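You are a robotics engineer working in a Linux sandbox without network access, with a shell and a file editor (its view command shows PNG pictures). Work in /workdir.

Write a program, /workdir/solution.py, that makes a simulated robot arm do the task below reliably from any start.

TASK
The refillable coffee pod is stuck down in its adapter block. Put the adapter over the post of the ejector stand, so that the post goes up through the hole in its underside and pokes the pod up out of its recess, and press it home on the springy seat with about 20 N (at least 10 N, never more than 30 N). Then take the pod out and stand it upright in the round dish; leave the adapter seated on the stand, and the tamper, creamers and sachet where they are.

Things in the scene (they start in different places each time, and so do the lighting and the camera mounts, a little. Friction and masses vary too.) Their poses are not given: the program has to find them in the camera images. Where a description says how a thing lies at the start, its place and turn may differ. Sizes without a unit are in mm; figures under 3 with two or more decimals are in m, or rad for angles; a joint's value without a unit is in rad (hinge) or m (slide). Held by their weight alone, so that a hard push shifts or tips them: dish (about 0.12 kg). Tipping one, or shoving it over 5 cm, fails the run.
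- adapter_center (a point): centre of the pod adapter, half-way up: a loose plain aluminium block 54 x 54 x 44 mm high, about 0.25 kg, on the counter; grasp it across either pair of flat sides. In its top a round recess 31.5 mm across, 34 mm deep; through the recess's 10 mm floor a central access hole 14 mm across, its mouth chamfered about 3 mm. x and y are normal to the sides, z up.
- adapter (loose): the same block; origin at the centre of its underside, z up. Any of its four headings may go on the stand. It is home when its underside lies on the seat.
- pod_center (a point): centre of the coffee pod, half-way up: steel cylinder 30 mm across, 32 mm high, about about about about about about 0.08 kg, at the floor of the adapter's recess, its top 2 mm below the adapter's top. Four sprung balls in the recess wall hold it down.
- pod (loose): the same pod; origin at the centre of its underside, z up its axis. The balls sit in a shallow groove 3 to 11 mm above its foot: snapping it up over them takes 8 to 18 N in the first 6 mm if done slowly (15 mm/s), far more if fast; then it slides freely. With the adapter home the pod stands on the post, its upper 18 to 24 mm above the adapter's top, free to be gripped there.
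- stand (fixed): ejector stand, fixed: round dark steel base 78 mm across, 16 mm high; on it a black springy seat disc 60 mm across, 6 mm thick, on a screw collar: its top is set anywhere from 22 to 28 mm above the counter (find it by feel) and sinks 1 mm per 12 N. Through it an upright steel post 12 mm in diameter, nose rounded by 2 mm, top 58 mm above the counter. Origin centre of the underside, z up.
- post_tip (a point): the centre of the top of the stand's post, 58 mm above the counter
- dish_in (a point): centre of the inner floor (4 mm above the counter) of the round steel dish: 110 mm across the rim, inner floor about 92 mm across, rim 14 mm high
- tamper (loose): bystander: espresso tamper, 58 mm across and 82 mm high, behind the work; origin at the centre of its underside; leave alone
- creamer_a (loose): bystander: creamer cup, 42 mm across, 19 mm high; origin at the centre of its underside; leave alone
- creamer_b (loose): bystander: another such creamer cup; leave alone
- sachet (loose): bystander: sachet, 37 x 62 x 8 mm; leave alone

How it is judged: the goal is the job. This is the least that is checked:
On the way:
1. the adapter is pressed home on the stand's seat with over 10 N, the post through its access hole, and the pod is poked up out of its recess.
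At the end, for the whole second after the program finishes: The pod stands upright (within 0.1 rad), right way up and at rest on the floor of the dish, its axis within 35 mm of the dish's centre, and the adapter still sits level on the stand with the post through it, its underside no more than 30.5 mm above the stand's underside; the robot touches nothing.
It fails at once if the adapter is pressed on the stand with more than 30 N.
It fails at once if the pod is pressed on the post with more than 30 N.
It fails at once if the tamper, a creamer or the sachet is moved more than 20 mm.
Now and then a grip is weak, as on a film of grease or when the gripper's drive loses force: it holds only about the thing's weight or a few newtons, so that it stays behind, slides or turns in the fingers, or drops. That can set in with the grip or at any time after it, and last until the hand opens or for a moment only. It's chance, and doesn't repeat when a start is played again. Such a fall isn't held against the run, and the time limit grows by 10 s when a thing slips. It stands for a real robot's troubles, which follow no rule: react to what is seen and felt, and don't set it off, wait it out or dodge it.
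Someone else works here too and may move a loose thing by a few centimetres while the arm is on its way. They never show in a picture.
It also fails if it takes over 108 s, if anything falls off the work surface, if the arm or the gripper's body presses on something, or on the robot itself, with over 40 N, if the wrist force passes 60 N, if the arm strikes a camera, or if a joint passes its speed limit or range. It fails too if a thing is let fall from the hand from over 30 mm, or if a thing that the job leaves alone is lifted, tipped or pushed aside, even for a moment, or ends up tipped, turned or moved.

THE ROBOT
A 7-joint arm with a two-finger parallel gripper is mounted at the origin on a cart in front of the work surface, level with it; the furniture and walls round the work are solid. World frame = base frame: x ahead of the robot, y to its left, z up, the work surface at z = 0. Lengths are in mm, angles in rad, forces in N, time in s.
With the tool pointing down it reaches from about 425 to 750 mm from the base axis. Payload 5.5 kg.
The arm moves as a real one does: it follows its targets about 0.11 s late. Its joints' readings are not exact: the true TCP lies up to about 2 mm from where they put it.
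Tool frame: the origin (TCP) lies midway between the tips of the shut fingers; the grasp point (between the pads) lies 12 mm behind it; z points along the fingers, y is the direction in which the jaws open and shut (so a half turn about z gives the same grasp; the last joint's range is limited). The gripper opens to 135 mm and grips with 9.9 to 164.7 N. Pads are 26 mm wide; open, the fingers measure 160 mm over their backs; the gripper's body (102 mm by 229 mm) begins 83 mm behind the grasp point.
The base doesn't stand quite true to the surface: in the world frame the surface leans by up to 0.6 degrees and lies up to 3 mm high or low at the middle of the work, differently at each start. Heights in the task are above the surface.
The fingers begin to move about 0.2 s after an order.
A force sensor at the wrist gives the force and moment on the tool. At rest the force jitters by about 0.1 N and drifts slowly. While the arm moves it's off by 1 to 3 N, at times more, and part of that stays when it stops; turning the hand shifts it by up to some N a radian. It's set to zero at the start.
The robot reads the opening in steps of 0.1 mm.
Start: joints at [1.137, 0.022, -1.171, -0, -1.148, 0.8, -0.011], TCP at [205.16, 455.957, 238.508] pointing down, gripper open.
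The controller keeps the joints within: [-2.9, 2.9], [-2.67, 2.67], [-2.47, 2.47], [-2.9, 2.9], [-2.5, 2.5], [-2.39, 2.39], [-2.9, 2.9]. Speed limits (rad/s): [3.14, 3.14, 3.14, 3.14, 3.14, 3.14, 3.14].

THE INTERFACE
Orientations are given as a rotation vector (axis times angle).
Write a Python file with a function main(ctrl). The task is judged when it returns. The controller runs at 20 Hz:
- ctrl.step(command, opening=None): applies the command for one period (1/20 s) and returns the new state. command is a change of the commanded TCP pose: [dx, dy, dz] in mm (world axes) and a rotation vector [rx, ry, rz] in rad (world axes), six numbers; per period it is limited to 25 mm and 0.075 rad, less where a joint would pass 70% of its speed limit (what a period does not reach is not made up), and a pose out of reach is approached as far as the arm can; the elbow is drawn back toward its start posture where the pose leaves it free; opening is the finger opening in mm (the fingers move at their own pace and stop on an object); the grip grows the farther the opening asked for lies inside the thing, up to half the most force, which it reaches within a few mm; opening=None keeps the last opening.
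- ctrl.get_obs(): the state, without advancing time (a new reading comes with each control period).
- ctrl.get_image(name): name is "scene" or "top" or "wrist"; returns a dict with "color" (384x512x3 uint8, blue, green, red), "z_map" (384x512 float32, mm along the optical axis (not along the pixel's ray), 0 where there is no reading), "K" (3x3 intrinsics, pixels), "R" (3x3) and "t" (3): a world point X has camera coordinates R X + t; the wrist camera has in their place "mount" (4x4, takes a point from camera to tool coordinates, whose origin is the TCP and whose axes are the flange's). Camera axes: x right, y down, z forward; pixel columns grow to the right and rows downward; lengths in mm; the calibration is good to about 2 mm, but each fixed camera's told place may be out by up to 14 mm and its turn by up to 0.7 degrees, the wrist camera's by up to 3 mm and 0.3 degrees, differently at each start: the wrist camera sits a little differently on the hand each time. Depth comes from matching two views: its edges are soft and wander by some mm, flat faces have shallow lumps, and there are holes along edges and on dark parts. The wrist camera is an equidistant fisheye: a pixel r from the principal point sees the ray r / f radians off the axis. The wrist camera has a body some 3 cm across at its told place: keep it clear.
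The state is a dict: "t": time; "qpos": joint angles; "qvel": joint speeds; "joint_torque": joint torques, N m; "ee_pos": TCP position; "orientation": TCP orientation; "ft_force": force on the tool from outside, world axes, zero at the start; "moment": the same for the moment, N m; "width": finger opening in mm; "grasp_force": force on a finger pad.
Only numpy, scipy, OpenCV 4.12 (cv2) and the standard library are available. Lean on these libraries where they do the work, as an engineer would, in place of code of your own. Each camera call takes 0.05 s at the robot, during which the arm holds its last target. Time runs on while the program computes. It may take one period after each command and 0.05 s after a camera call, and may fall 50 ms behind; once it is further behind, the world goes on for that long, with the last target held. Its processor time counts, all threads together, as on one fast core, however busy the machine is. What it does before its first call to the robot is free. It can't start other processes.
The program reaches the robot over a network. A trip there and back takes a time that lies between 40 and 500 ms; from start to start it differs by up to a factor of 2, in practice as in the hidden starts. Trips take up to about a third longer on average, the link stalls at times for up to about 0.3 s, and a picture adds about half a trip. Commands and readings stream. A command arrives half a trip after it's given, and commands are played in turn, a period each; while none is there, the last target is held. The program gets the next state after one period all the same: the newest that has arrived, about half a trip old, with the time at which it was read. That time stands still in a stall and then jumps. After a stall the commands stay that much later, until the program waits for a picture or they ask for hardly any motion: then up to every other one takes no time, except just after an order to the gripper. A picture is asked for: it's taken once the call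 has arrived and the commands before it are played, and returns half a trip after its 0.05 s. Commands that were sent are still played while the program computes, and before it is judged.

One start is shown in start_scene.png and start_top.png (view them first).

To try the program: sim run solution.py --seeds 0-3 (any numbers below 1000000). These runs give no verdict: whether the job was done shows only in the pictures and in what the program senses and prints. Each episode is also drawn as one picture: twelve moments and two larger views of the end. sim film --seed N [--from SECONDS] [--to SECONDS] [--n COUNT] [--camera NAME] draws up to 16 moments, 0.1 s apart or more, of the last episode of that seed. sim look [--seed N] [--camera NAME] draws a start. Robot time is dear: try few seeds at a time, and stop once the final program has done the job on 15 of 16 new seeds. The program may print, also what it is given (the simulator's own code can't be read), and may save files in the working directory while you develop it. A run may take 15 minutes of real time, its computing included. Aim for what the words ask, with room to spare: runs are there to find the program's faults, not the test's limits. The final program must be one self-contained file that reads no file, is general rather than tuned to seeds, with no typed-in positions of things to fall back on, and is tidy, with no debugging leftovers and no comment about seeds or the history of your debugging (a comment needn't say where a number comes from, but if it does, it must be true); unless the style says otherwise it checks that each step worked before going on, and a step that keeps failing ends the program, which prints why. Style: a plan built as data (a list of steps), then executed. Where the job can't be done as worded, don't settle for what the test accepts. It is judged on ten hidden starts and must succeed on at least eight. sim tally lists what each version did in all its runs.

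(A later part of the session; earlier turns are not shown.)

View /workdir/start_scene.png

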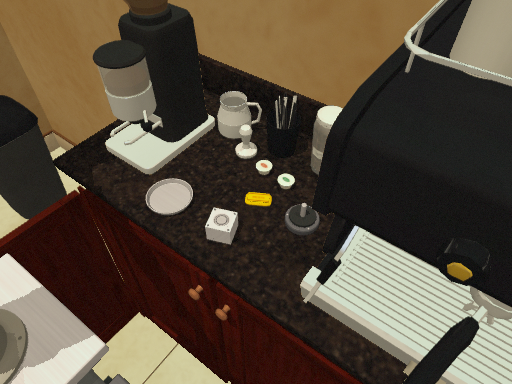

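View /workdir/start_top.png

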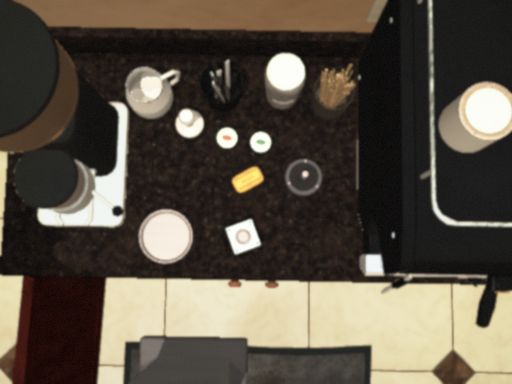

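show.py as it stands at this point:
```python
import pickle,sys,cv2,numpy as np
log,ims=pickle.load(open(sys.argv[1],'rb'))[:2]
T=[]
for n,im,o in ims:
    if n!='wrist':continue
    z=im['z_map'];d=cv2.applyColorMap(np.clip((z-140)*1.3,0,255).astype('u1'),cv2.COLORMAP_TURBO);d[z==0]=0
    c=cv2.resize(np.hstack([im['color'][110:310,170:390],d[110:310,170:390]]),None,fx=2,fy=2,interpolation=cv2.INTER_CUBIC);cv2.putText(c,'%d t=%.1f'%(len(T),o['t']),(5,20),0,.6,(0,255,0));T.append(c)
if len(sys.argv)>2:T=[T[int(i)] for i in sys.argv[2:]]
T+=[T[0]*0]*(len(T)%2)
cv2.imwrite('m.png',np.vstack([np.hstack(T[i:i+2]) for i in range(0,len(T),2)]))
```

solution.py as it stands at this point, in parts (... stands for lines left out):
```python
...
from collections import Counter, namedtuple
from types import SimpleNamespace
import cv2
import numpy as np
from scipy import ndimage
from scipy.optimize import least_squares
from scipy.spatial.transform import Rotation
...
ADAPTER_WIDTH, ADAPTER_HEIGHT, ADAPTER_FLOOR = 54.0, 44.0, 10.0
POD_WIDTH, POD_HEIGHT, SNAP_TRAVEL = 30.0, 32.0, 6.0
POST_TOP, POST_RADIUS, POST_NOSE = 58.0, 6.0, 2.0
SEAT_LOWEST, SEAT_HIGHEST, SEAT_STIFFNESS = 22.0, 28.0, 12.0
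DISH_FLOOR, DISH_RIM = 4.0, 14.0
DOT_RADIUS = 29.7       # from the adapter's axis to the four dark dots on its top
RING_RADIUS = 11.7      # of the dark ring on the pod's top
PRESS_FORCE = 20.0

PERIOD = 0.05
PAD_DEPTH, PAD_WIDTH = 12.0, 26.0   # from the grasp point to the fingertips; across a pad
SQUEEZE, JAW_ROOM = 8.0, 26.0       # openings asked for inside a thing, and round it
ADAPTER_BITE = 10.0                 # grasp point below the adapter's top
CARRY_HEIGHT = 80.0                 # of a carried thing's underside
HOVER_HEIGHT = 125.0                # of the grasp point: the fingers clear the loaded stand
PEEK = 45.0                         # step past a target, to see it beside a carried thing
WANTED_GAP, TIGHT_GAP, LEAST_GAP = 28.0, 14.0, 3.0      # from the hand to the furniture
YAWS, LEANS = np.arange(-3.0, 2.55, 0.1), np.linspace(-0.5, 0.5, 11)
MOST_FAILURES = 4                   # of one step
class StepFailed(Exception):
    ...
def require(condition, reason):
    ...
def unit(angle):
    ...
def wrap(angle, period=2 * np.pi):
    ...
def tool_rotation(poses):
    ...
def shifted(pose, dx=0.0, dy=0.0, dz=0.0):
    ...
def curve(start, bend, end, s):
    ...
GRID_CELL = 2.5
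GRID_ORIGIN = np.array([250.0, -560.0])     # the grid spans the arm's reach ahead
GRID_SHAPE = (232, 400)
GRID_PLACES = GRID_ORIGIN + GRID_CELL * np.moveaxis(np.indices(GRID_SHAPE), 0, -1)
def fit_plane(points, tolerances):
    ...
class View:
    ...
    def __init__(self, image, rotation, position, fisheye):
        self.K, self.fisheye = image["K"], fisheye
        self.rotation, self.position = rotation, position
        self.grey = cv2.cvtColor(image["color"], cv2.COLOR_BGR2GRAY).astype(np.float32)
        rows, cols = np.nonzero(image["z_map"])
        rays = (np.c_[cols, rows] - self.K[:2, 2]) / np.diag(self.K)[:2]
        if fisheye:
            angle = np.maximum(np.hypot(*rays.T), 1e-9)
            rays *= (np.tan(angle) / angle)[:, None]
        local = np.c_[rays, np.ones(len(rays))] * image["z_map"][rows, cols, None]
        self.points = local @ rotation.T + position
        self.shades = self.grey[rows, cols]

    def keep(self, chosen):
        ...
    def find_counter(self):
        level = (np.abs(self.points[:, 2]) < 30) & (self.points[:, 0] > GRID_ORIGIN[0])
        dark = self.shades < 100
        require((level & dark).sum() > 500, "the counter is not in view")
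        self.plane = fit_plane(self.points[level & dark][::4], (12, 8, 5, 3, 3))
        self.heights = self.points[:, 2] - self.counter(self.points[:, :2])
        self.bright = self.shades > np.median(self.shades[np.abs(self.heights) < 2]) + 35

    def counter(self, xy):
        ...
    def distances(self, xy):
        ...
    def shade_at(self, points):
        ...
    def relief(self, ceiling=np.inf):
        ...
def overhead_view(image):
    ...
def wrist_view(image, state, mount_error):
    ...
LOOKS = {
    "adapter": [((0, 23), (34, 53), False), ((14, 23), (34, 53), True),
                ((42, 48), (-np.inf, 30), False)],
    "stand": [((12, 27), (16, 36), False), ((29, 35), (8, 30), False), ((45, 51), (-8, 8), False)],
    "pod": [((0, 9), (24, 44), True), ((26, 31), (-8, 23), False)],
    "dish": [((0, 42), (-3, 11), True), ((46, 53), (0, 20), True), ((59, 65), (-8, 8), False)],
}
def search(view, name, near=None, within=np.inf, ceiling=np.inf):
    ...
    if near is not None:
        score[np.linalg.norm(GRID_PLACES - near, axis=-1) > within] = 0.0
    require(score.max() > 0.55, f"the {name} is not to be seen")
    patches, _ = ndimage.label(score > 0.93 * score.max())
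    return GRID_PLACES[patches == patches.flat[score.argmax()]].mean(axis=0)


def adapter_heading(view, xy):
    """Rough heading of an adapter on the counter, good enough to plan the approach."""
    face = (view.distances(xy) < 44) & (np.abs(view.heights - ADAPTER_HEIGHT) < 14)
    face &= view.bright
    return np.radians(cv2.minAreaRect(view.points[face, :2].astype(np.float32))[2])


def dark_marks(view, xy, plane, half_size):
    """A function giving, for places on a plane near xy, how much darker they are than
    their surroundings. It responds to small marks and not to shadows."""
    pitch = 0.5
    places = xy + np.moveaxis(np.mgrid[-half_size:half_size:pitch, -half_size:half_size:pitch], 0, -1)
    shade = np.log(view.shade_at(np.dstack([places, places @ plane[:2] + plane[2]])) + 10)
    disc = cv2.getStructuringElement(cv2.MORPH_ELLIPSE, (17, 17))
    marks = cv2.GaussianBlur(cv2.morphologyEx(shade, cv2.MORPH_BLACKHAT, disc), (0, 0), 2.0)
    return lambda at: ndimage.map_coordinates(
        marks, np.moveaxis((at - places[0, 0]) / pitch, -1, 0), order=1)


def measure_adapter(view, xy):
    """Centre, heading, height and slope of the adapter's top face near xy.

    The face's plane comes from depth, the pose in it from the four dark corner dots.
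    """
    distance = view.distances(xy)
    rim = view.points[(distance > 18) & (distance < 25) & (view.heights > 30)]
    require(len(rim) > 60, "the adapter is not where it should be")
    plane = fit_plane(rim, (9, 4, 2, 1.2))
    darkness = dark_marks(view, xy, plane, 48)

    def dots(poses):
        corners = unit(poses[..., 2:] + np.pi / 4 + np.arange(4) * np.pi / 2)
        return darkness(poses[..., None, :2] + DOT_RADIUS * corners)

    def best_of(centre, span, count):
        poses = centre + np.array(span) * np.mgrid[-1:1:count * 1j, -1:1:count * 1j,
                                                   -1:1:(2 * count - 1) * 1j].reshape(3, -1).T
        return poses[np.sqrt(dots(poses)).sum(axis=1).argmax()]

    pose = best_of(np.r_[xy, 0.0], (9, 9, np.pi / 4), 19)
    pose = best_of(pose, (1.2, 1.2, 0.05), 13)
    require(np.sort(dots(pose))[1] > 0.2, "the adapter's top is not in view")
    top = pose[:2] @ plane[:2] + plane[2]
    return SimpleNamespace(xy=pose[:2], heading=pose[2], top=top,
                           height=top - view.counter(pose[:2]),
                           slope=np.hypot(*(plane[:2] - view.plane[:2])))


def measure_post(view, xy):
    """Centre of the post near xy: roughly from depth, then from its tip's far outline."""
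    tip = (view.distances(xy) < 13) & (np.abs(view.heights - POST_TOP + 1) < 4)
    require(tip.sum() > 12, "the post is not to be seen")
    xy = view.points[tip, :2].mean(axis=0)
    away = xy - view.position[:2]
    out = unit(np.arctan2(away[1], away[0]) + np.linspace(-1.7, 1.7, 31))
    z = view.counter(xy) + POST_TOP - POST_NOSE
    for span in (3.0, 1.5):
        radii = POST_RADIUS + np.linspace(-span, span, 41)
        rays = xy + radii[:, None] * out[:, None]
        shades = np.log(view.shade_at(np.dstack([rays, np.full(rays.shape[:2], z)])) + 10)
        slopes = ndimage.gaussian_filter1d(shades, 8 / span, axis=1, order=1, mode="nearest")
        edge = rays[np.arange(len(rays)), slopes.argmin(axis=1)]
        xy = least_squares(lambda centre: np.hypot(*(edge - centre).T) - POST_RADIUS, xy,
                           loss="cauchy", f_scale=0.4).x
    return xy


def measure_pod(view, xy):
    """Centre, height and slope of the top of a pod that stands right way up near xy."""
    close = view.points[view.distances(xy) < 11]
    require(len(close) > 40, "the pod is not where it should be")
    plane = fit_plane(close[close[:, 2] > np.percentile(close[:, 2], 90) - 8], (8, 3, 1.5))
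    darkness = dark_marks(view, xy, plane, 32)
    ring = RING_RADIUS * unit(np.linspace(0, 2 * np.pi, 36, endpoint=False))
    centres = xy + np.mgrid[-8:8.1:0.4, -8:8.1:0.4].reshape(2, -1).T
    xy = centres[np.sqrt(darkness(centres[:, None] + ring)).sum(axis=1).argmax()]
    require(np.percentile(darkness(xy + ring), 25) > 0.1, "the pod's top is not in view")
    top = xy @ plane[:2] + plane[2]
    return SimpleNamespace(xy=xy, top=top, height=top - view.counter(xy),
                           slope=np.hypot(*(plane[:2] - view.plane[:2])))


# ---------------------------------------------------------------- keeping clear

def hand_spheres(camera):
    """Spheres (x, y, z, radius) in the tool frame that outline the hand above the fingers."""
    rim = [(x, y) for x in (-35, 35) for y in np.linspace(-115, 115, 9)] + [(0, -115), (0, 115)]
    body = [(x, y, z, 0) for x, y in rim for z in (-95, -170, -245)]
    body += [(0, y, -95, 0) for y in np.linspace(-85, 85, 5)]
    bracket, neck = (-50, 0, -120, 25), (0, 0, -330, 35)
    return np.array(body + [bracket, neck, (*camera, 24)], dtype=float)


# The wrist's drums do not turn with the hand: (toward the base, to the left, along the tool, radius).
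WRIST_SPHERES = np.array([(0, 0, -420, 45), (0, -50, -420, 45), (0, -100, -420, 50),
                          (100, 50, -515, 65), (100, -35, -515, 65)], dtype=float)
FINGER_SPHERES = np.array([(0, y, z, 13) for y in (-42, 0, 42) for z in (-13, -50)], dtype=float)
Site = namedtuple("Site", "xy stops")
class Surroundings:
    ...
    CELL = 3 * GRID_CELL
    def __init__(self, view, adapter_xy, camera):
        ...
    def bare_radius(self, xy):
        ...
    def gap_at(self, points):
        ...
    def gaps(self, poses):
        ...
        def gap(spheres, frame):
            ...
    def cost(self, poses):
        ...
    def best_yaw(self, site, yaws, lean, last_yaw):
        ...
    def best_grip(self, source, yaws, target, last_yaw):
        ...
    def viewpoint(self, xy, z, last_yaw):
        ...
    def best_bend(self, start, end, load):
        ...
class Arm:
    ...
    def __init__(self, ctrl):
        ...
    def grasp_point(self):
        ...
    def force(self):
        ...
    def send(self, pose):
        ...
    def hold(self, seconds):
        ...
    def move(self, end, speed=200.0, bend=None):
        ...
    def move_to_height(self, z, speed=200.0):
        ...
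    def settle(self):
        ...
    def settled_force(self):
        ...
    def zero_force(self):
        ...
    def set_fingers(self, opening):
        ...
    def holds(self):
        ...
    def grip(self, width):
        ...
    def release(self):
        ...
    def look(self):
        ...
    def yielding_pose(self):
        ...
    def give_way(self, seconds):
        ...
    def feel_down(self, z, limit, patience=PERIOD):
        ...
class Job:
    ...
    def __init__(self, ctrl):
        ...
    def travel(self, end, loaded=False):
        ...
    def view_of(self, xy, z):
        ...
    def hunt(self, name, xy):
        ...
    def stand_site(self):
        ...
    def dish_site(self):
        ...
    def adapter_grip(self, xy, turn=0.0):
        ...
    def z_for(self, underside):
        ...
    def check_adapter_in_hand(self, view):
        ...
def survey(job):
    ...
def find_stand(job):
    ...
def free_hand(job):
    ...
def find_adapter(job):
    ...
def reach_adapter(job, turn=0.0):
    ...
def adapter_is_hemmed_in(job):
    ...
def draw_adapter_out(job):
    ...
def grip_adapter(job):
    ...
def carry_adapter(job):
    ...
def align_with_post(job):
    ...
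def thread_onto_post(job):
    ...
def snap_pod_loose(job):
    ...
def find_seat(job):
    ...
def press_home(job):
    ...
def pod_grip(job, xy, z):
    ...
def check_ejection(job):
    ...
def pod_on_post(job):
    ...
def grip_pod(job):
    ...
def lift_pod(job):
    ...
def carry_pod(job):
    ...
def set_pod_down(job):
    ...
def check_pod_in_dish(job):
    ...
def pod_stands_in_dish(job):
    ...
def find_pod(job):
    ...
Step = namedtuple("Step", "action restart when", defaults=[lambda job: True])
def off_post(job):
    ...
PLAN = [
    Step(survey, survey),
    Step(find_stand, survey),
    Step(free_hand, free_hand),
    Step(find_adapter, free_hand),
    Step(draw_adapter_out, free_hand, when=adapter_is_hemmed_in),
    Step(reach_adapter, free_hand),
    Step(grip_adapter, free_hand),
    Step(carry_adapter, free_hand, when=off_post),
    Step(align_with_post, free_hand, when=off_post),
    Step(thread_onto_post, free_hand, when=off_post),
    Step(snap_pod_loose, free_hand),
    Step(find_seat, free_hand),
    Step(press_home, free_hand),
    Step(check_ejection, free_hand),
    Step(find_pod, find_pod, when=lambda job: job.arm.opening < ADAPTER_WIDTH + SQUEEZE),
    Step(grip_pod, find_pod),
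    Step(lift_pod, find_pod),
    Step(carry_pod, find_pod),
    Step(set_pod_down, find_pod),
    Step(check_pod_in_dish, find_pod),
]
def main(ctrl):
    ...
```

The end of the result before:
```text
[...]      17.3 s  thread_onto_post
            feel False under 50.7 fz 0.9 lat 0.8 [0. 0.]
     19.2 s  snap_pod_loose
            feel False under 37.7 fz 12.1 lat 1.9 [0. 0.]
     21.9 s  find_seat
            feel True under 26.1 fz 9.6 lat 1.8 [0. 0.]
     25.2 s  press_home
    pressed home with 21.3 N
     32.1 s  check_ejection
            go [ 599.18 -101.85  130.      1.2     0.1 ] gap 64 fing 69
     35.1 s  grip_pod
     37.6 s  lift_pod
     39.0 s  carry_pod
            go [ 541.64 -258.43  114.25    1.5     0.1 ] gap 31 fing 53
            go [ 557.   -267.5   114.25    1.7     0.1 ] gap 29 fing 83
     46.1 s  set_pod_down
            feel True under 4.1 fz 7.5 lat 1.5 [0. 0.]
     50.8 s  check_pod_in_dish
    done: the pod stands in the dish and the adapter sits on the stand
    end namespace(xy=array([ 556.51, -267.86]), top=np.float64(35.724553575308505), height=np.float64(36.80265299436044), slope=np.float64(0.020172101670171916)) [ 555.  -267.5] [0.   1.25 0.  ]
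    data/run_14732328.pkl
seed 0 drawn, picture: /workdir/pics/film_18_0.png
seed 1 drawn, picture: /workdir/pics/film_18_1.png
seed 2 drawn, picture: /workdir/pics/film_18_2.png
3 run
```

```bash
cd /workdir; python3 show.py data/run_14701393.pkl 2 3 4 5; cat > t4.py <<'E'
from solution import *
import pickle,glob,time,sys
np.set_printoptions(precision=2,suppress=True,linewidth=160)
log,ims=pickle.load(open('data/run_14701393.pkl','rb'))
for n,im,o in ims[3:6]:
    v=wrist_view(im,o,np.zeros(3));x=search(v,'adapter');print(x,o['ee_pos'],v.plane)
    try: print(measure_adapter(v,x))
    except StepFailed as e: print(e)
E
python3 t4.py
```

View /workdir/m.png

View /workdir/pics/film_18_2.png

```text
[ 591.54 -283.82] [ 591.58 -223.66  148.7 ] [-0.01  0.    5.61]
the adapter's top is not in view
[ 592.83 -286.11] [ 597.54 -193.88  148.55] [-0.01  0.    4.98]
namespace(xy=array([ 590.63, -284.91]), heading=np.float64(0.3968657483653908), top=np.float64(45.17878952171053), height=np.float64(43.88269328370219), slope=np.float64(0.012221230878914864))
[ 587.16 -281.82] [ 591.76 -287.03   73.97] [-0.01  0.    8.05]
the adapter's top is not in view
```

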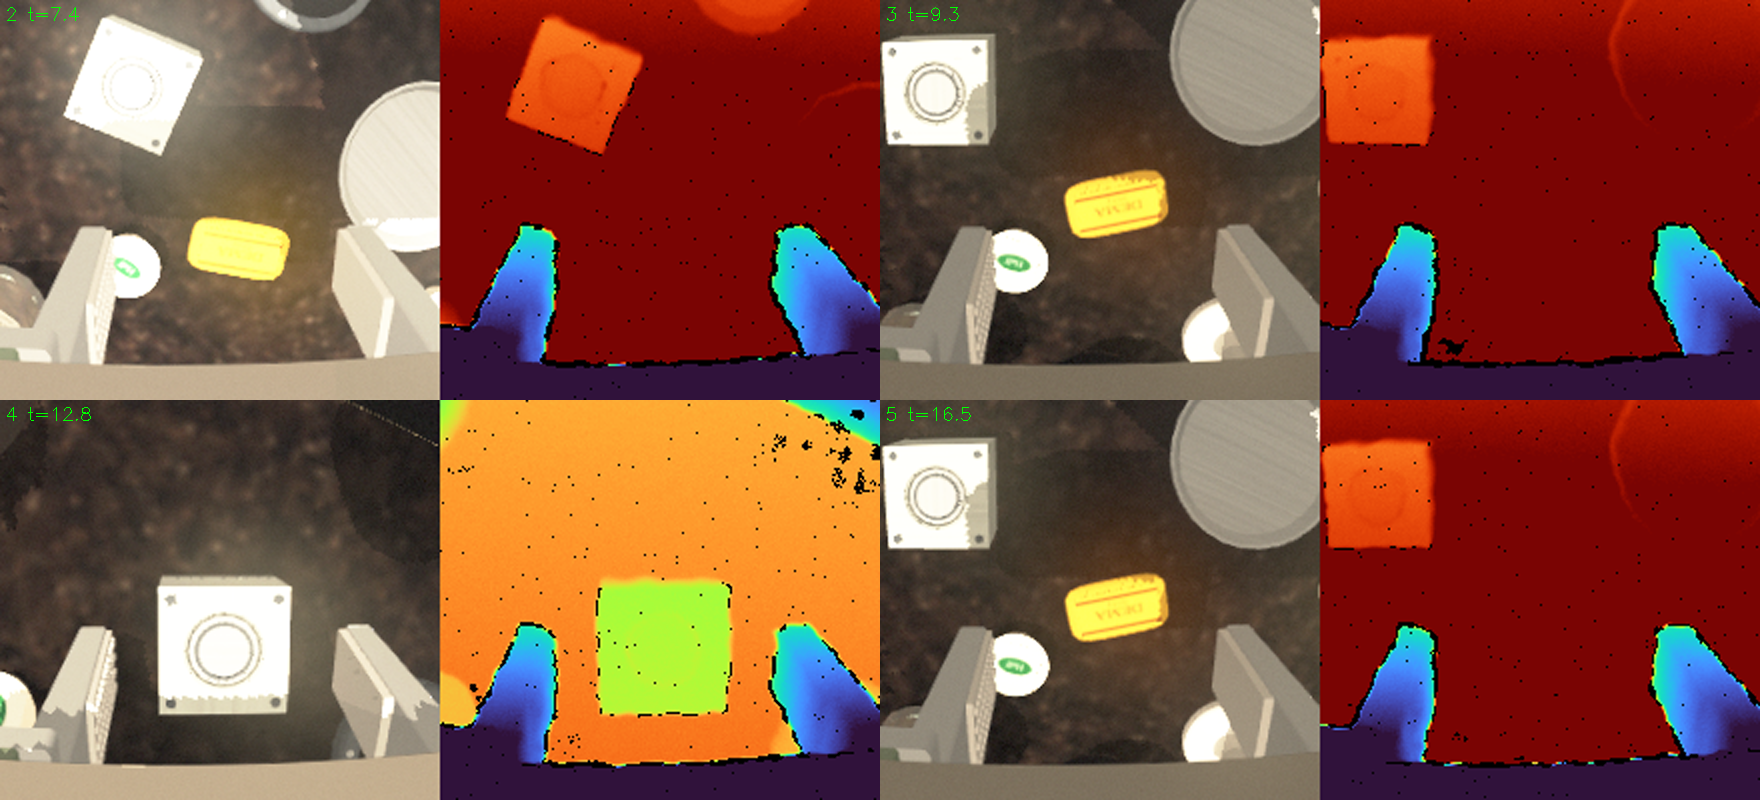

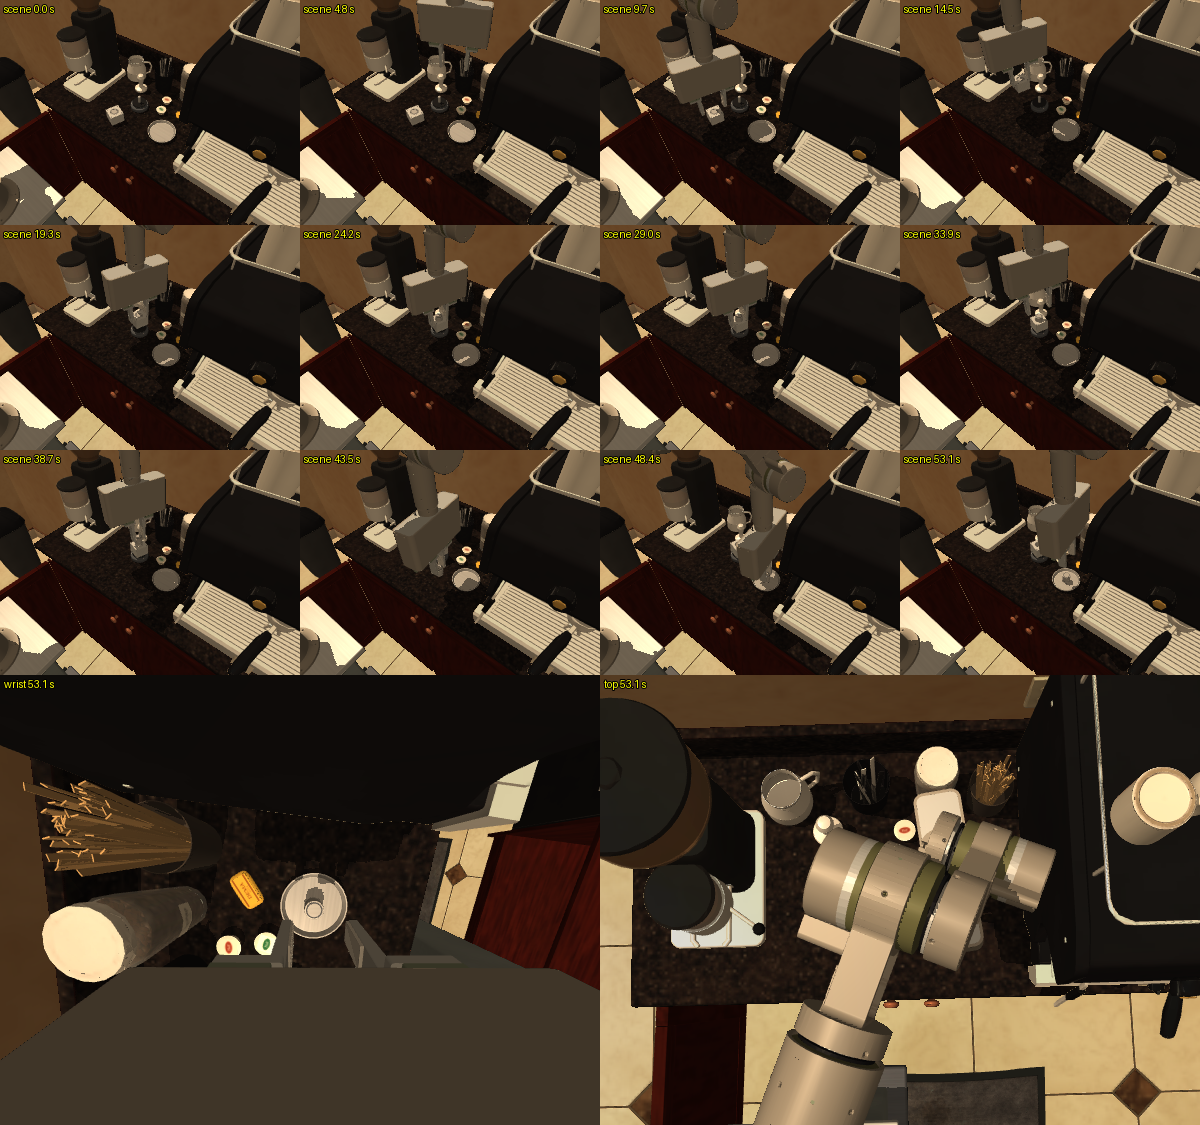

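```bash
cd /workdir; python3 - <<'E'
s=open('solution.py').read()
a=s.index('def adapter_heading(');b=s.index('def dark_marks(')
s=s[:a]+s[b:]
a=s.index('def measure_adapter(');b=s.index('def measure_post(')
s=s[:a]+'''def face_cover(view, xy, plane, radius):
    """A function giving, for places near xy, how surely depth readings lie on the plane there."""
    near = view.points[view.distances(xy) < radius]
    face = near[np.abs(near[:, 2] - near[:, :2] @ plane[:2] - plane[2]) < 3.0, :2]
    cover = np.zeros((2 * radius + 1,) * 2, np.uint8)
    cover[tuple(np.round(face - xy + radius).astype(int).T)] = 1
    cover = cv2.morphologyEx(cover, cv2.MORPH_CLOSE, np.ones((5, 5)))
    cover = cv2.GaussianBlur(cover.astype(np.float32), (0, 0), 1.5)
    return lambda at: ndimage.map_coordinates(cover, np.moveaxis(at - xy + radius, -1, 0), order=1)


def best_on_grid(score, centre, spans, count):
    """The point with the highest score in a box about centre."""
    axes = [middle + np.linspace(-span, span, count) for middle, span in zip(centre, spans)]
    points = np.stack(np.meshgrid(*axes), axis=-1).reshape(-1, len(centre))
    return points[score(points).argmax()]


def top_face(view, xy, plane, **more):
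    top = xy @ plane[:2] + plane[2]
    return SimpleNamespace(xy=xy, top=top, height=top - view.counter(xy),
                           slope=np.hypot(*(plane[:2] - view.plane[:2])), **more)


def measure_adapter(view, xy):
    """Centre, heading, height and slope of the adapter's top face near xy.

    Its outline comes from depth; the corner dots refine that unless glare hides them.
    """
    distance = view.distances(xy)
    rim = view.points[(distance > 18) & (distance < 25) & (view.heights > 30)]
    require(len(rim) > 60, "the adapter is not where it should be")
    plane = fit_plane(rim, (9, 4, 2, 1.2))
    cover, darkness = face_cover(view, xy, plane, 52), dark_marks(view, xy, plane, 48)
    corners = np.pi / 4 + np.arange(4) * np.pi / 2
    around = np.add.outer(corners, [0.15, 0.4, 1.17, 1.42]).ravel()
    edge = ADAPTER_WIDTH / 2 / np.cos(wrap(around, np.pi / 2))

    def at(poses, angles, radii):
        return poses[..., None, :2] + unit(poses[..., 2:] + angles) * np.reshape(radii, (-1, 1))

    def outline(poses):
        return (cover(at(poses, around, edge - 2.5)) - cover(at(poses, around, edge + 2.5))).mean(-1)

    def dots(poses):
        return darkness(at(poses, corners, DOT_RADIUS))

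    pose = best_on_grid(outline, np.r_[xy, 0.0], (10, 10, np.pi / 4), 15)
    pose = best_on_grid(outline, pose, (1.8, 1.8, 0.08), 11)
    require(outline(pose) > 0.4, "the adapter's top is not in view")
    refined = best_on_grid(lambda poses: np.sqrt(dots(poses)).sum(-1), pose, (2.5, 2.5, 0.07), 21)
    if np.sort(dots(refined))[1] > FAINTEST_MARK:
        pose = refined
    return top_face(view, pose[:2], plane, heading=pose[2], dbg=(outline(pose),dots(refined),refined-best_on_grid(outline, pose, (2.5, 2.5, 0.08), 21)))


'''+s[b:]
a=s.index('def measure_pod(');b=s.index('# ---------------------------------------------------------------- keeping clear')
s=s[:a]+'''def measure_pod(view, xy):
    """Centre, height and slope of the upper face of a pod that stands near xy, and whether
    that face shows the ring that marks the pod's top."""
    close = view.points[view.distances(xy) < 11]
    require(len(close) > 40, "the pod is not where it should be")
    plane = fit_plane(close[close[:, 2] > np.percentile(close[:, 2], 90) - 8], (8, 3, 1.5))
    cover, darkness = face_cover(view, xy, plane, 30), dark_marks(view, xy, plane, 32)
    circle = unit(np.linspace(0, 2 * np.pi, 36, endpoint=False))

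    def outline(centres):
        inside, outside = (centres[..., None, :] + (POD_WIDTH / 2 + off) * circle for off in (-2.5, 2.5))
        return (cover(inside) - cover(outside)).mean(-1)

    def ring(centres):
        return darkness(centres[..., None, :] + RING_RADIUS * circle)

    xy = best_on_grid(outline, xy, (9, 9), 37)
    refined = best_on_grid(lambda centres: np.sqrt(ring(centres)).sum(-1), xy, (3, 3), 25)
    ringed = np.percentile(ring(refined), 25) > FAINTEST_MARK
    require(ringed or outline(xy) > 0.55, "no end of the pod is in view")
    return top_face(view, refined if ringed else xy, plane, ringed=ringed, dbg=(outline(xy),np.percentile(ring(refined), 25),refined-xy))


'''+s[b:]
s=s.replace('PRESS_FORCE = 20.0\n','FAINTEST_MARK = 0.04    # relative darkening that counts as such a mark\nPRESS_FORCE = 20.0\n')
s=s.replace('''        dark = self.shades < 100
        require((level & dark).sum() > 500, "the counter is not in view")
''','''        require(level.sum() > 1000, "the counter is not in view")
        dark = self.shades <= np.percentile(self.shades[level], 75)
''').replace('< 2]) + 35','< 2]) + 30')
s=s.replace('cv2.cvtColor(image["color"], cv2.COLOR_BGR2GRAY).astype(np.float32)','image["color"].mean(axis=2, dtype=np.float32)')
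s=s.replace('limit=7.0','limit=11.0')
open('solution.py','w').write(s)
E
cat > t4.py <<'E'
from solution import *
import pickle,glob,time,sys
np.set_printoptions(precision=2,suppress=True,linewidth=160)
for f in sys.argv[1:]:
  log,ims=pickle.load(open(f,'rb'));print(f)
  for n,im,o in ims:
    if n!='wrist' or o['t']<3:continue
    v=wrist_view(im,o,np.zeros(3));g=o['ee_pos'][:2]
    xs=[('hand',g)]
    for nm in('adapter','pod'):
        try: xs.append((nm,search(v,nm)))
        except StepFailed: pass
    for nm,x in xs:
      for fn in (measure_adapter,measure_pod):
        if nm!='hand' and nm not in fn.__name__: continue
        try: t=time.time();a=fn(v,x);print('%.1f'%o['t'],nm,fn.__name__[8:],a.xy,'h %.1f sl %.3f'%(a.height,a.slope),np.hstack(a.dbg),'%.2f'%(time.time()-t))
        except StepFailed as e: 
            if nm!='hand':print('%.1f'%o['t'],nm,x,e)
E
python3 t4.py data/run_*.pkl
```

```text
data/run_14701393.pkl
5.4 hand pod [ 496.3  -210.14] h 0.1 sl 0.056 [ 0.2   0.06 -3.    3.  ] 0.02
5.4 adapter adapter [ 590.28 -284.37] h 43.6 sl 0.023 [ 0.63  0.02  0.41  0.45  0.41  0.   -0.5   0.  ] 0.05
5.4 pod [491.53  93.06] no end of the pod is in view
7.4 adapter adapter [ 590.12 -284.18] h 43.9 sl 0.006 [0.78 0.23 0.03 0.02 0.05 0.25 0.25 0.  ] 0.05
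9.3 adapter adapter [ 590.59 -284.9 ] h 43.9 sl 0.012 [ 0.75  0.36  0.22  0.25  0.26  0.25  0.5  -0.02] 0.05
9.3 pod [676.67 -59.17] too few depth readings on a flat face
12.8 hand adapter [ 589.01 -281.89] h 43.8 sl 0.007 [ 0.76  0.39  0.35  0.14  0.16 -0.25  0.5  -0.02] 0.05
12.8 adapter adapter [ 589.05 -282.04] h 43.9 sl 0.003 [ 0.76  0.37  0.36  0.15  0.18 -0.5   0.5  -0.01] 0.06
16.5 adapter adapter [ 590.63 -284.91] h 43.9 sl 0.008 [ 0.77  0.36  0.21  0.21  0.31  0.25  0.5  -0.02] 0.05
16.5 pod [672.19 -60.94] too few depth readings on a flat face
20.0 hand adapter [ 588.85 -282.81] h 43.8 sl 0.008 [ 0.8   0.39  0.32  0.15  0.19 -0.25  0.25 -0.01] 0.05
20.0 adapter adapter [ 588.8  -282.76] h 43.9 sl 0.001 [ 0.77  0.4   0.34  0.14  0.19 -0.25  0.25 -0.02] 0.05
23.8 adapter adapter [ 590.46 -284.89] h 43.9 sl 0.010 [ 0.79  0.33  0.2   0.22  0.28 -0.25  0.25  0.  ] 0.05
23.8 pod [677.5 -60. ] too few depth readings on a flat face
27.2 hand adapter [ 588.69 -282.86] h 43.7 sl 0.010 [0.77 0.38 0.32 0.15 0.17 0.   0.5  0.  ] 0.05
27.2 adapter adapter [ 588.91 -282.88] h 43.9 sl 0.003 [0.78 0.4  0.32 0.15 0.19 0.25 0.25 0.01] 0.05
31.0 adapter adapter [ 590.47 -285.11] h 43.9 sl 0.008 [ 0.78  0.3   0.2   0.23  0.27  0.    0.25 -0.01] 0.05
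31.0 pod [488.44  88.44] no end of the pod is in view
34.3 hand adapter [ 588.71 -282.76] h 43.7 sl 0.011 [0.75 0.39 0.35 0.14 0.16 0.   0.5  0.  ] 0.05
34.3 adapter adapter [ 588.81 -282.89] h 43.8 sl 0.007 [ 0.74  0.38  0.35  0.15  0.18 -0.25  0.5  -0.01] 0.05
data/run_14726007.pkl
4.9 adapter adapter [543.49 -62.69] h 43.6 sl 0.015 [ 0.49  0.43  0.21  0.42  0.45  2.25 -0.75 -0.05] 0.05
4.9 pod pod [489.64  94.08] h 27.4 sl 0.006 [0.59 0.   3.   0.5 ] 0.02
6.8 hand pod [603.19 -67.3 ] h 0.3 sl 0.014 [ 0.23  0.06 -3.   -3.  ] 0.01
6.8 adapter adapter [544.51 -62.59] h 43.6 sl 0.002 [ 0.71  0.49  0.48  0.5   0.47 -0.5   0.5  -0.02] 0.04
6.8 pod [633.93  86.79] no end of the pod is in view
8.7 hand adapter [543.3  -62.48] h 43.6 sl 0.006 [ 0.75  0.46  0.22  0.54  0.55  0.5  -0.25  0.  ] 0.05
8.7 adapter adapter [543.43 -62.34] h 43.6 sl 0.006 [0.76 0.5  0.23 0.51 0.54 0.25 0.   0.01] 0.06
8.7 pod [547.5 -25. ] no end of the pod is in view
12.7 hand adapter [541.66 -62.54] h 123.4 sl 0.002 [0.67 0.52 0.32 0.58 0.57 0.5  0.25 0.  ] 0.05
14.8 hand adapter [ 454.37 -133.22] h 124.5 sl 0.002 [ 0.66  0.59  0.55  0.57  0.59  0.    0.75 -0.02] 0.05
21.1 hand adapter [ 431.2  -171.03] h 81.9 sl 0.002 [ 0.65  0.55  0.62  0.59  0.56  0.5   0.5  -0.02] 0.05
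21.1 hand pod [ 430.85 -171.78] h 90.1 sl 0.027 [0.86 0.35 0.   0.25] 0.02
26.4 hand adapter [ 430.46 -171.59] h 66.9 sl 0.002 [ 0.59  0.54  0.62  0.61  0.55 -0.25  0.5  -0.02] 0.05
26.4 hand pod [ 430.64 -171.59] h 90.1 sl 0.022 [0.85 0.35 0.   0.  ] 0.01
26.4 pod [ 747.5 -262.5] too few depth readings on a flat face
27.6 hand adapter [ 430.62 -171.59] h 66.6 sl 0.009 [ 0.57  0.59  0.6   0.6   0.57  0.25  0.75 -0.02] 0.05
27.6 hand pod [ 430.66 -171.59] h 90.2 sl 0.017 [0.86 0.35 0.   0.  ] 0.01
29.0 hand adapter [ 430.46 -171.59] h 66.6 sl 0.004 [ 0.55  0.54  0.59  0.61  0.55 -0.5   0.5   0.  ] 0.04
29.0 hand pod [ 430.63 -171.59] h 90.1 sl 0.020 [0.86 0.35 0.   0.  ] 0.01
30.1 hand adapter [ 430.57 -171.81] h 66.4 sl 0.009 [ 0.55  0.56  0.55  0.59  0.61 -0.5   1.    0.01] 0.06
30.1 hand pod [ 430.64 -171.59] h 90.1 sl 0.019 [0.84 0.34 0.   0.5 ] 0.02
30.1 pod [ 752.5 -265. ] too few depth readings on a flat face
33.1 hand adapter [ 430.58 -171.79] h 67.5 sl 0.004 [0.73 0.52 0.47 0.53 0.56 0.   0.25 0.01] 0.05
33.1 hand pod [ 430.89 -171.48] h 90.0 sl 0.018 [0.79 0.34 0.25 0.5 ] 0.02
40.8 hand pod [ 634.24 -135.74] h 113.7 sl 0.041 [0.68 0.32 1.   0.  ] 0.01
40.8 pod [665.  25.] the pod is not where it should be
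42.4 hand pod [ 634.72 -136.65] h 68.5 sl 0.037 [0.69 0.35 1.   0.  ] 0.01
42.4 pod [705.36  95.36] no end of the pod is in view
48.8 hand pod [ 633.85 -136.34] h 36.6 sl 0.033 [ 0.68  0.3   0.5  -0.5 ] 0.02
48.8 pod pod [ 634.13 -136.44] h 36.5 sl 0.026 [ 0.68  0.29  1.   -0.75] 0.01
data/run_14732328.pkl
5.2 hand pod [ 642.37 -132.84] h 0.3 sl 0.007 [ 0.19  0.06 -3.   -3.  ] 0.01
5.2 adapter adapter [485.8  -68.21] h 43.9 sl 0.008 [ 0.71  0.31  0.33  0.32  0.33 -0.5   1.    0.02] 0.05
5.2 pod [467.5  -33.21] too few depth readings on a flat face
7.2 hand pod [530.21 -76.16] h 0.7 sl 0.027 [ 0.2   0.05 -0.5   1.25] 0.01
7.2 adapter adapter [486.51 -67.81] h 44.1 sl 0.004 [0.74 0.28 0.27 0.26 0.43 0.5  0.25 0.  ] 0.05
7.2 pod [487.5 245. ] no end of the pod is in view
9.0 hand adapter [484.66 -67.55] h 44.0 sl 0.002 [0.77 0.25 0.25 0.24 0.47 0.   0.5  0.02] 0.05
9.0 adapter adapter [484.85 -67.53] h 44.0 sl 0.002 [0.78 0.28 0.24 0.21 0.48 0.25 0.5  0.01] 0.05
9.0 pod [ 740. -230.] no end of the pod is in view
13.0 hand adapter [483.09 -67.32] h 124.4 sl 0.001 [ 0.66  0.48  0.26  0.5   0.51 -0.25  0.25 -0.01] 0.05
15.8 hand adapter [616.09 -59.75] h 124.0 sl 0.003 [ 0.64  0.45  0.05  0.46  0.54  0.25  0.   -0.02] 0.05
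21.9 hand adapter [ 598.92 -101.84] h 81.5 sl 0.003 [ 0.67  0.42  0.04  0.45  0.47 -0.25  0.    0.  ] 0.05
21.9 hand pod [ 598.35 -102.62] h 91.0 sl 0.035 [0.86 0.05 0.25 0.25] 0.02
25.9 hand adapter [ 599.14 -101.6 ] h 70.6 sl 0.010 [ 0.61  0.44  0.03  0.42  0.52  0.    0.   -0.01] 0.05
25.9 hand pod [ 598.68 -102.38] h 90.9 sl 0.014 [0.85 0.32 0.   0.  ] 0.02
27.1 hand adapter [ 599.   -101.59] h 70.3 sl 0.005 [ 0.62  0.4   0.03  0.46  0.49  0.   -0.25 -0.02] 0.05
27.1 hand pod [ 598.68 -102.37] h 90.9 sl 0.023 [0.86 0.32 0.   0.  ] 0.02
28.2 hand adapter [ 599.   -101.44] h 70.3 sl 0.005 [ 0.63  0.42  0.04  0.45  0.47  0.    0.25 -0.01] 0.05
28.2 hand pod [ 598.68 -102.37] h 90.9 sl 0.014 [0.86 0.31 0.5  0.  ] 0.01
29.4 hand adapter [ 599.01 -101.58] h 70.0 sl 0.008 [ 0.58  0.41  0.03  0.46  0.5  -0.25  0.   -0.03] 0.05
29.4 hand pod [ 598.69 -102.37] h 90.9 sl 0.011 [0.85 0.34 0.   0.  ] 0.02
30.5 hand adapter [ 599.02 -101.45] h 70.0 sl 0.004 [ 0.58  0.42  0.03  0.46  0.48 -1.    0.75 -0.01] 0.05
30.5 hand pod [ 598.73 -102.38] h 90.9 sl 0.017 [ 0.86  0.34  0.   -0.5 ] 0.02
31.7 hand adapter [ 599.14 -101.48] h 69.7 sl 0.007 [ 0.6   0.43  0.03  0.42  0.5  -0.25 -0.25 -0.01] 0.05
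31.7 hand pod [ 598.71 -102.12] h 90.9 sl 0.022 [0.84 0.34 0.5  0.25] 0.02
35.1 hand adapter [ 598.46 -101.32] h 71.2 sl 0.002 [0.74 0.24 0.25 0.26 0.47 0.25 0.25 0.  ] 0.04
35.1 hand pod [ 598.43 -101.88] h 90.9 sl 0.015 [0.78 0.2  0.   0.25] 0.01
42.0 hand pod [ 540.1  -259.06] h 117.5 sl 0.015 [ 0.71  0.35 -0.5   0.5 ] 0.01
45.6 hand pod [ 556.05 -267.94] h 67.9 sl 0.018 [ 0.71  0.35 -0.5   0.5 ] 0.01
51.6 hand pod [ 555.56 -268.16] h 36.8 sl 0.006 [0.74 0.22 0.   0.25] 0.01
51.6 pod pod [ 555.44 -268.15] h 36.8 sl 0.022 [0.75 0.23 0.   0.25] 0.02
```

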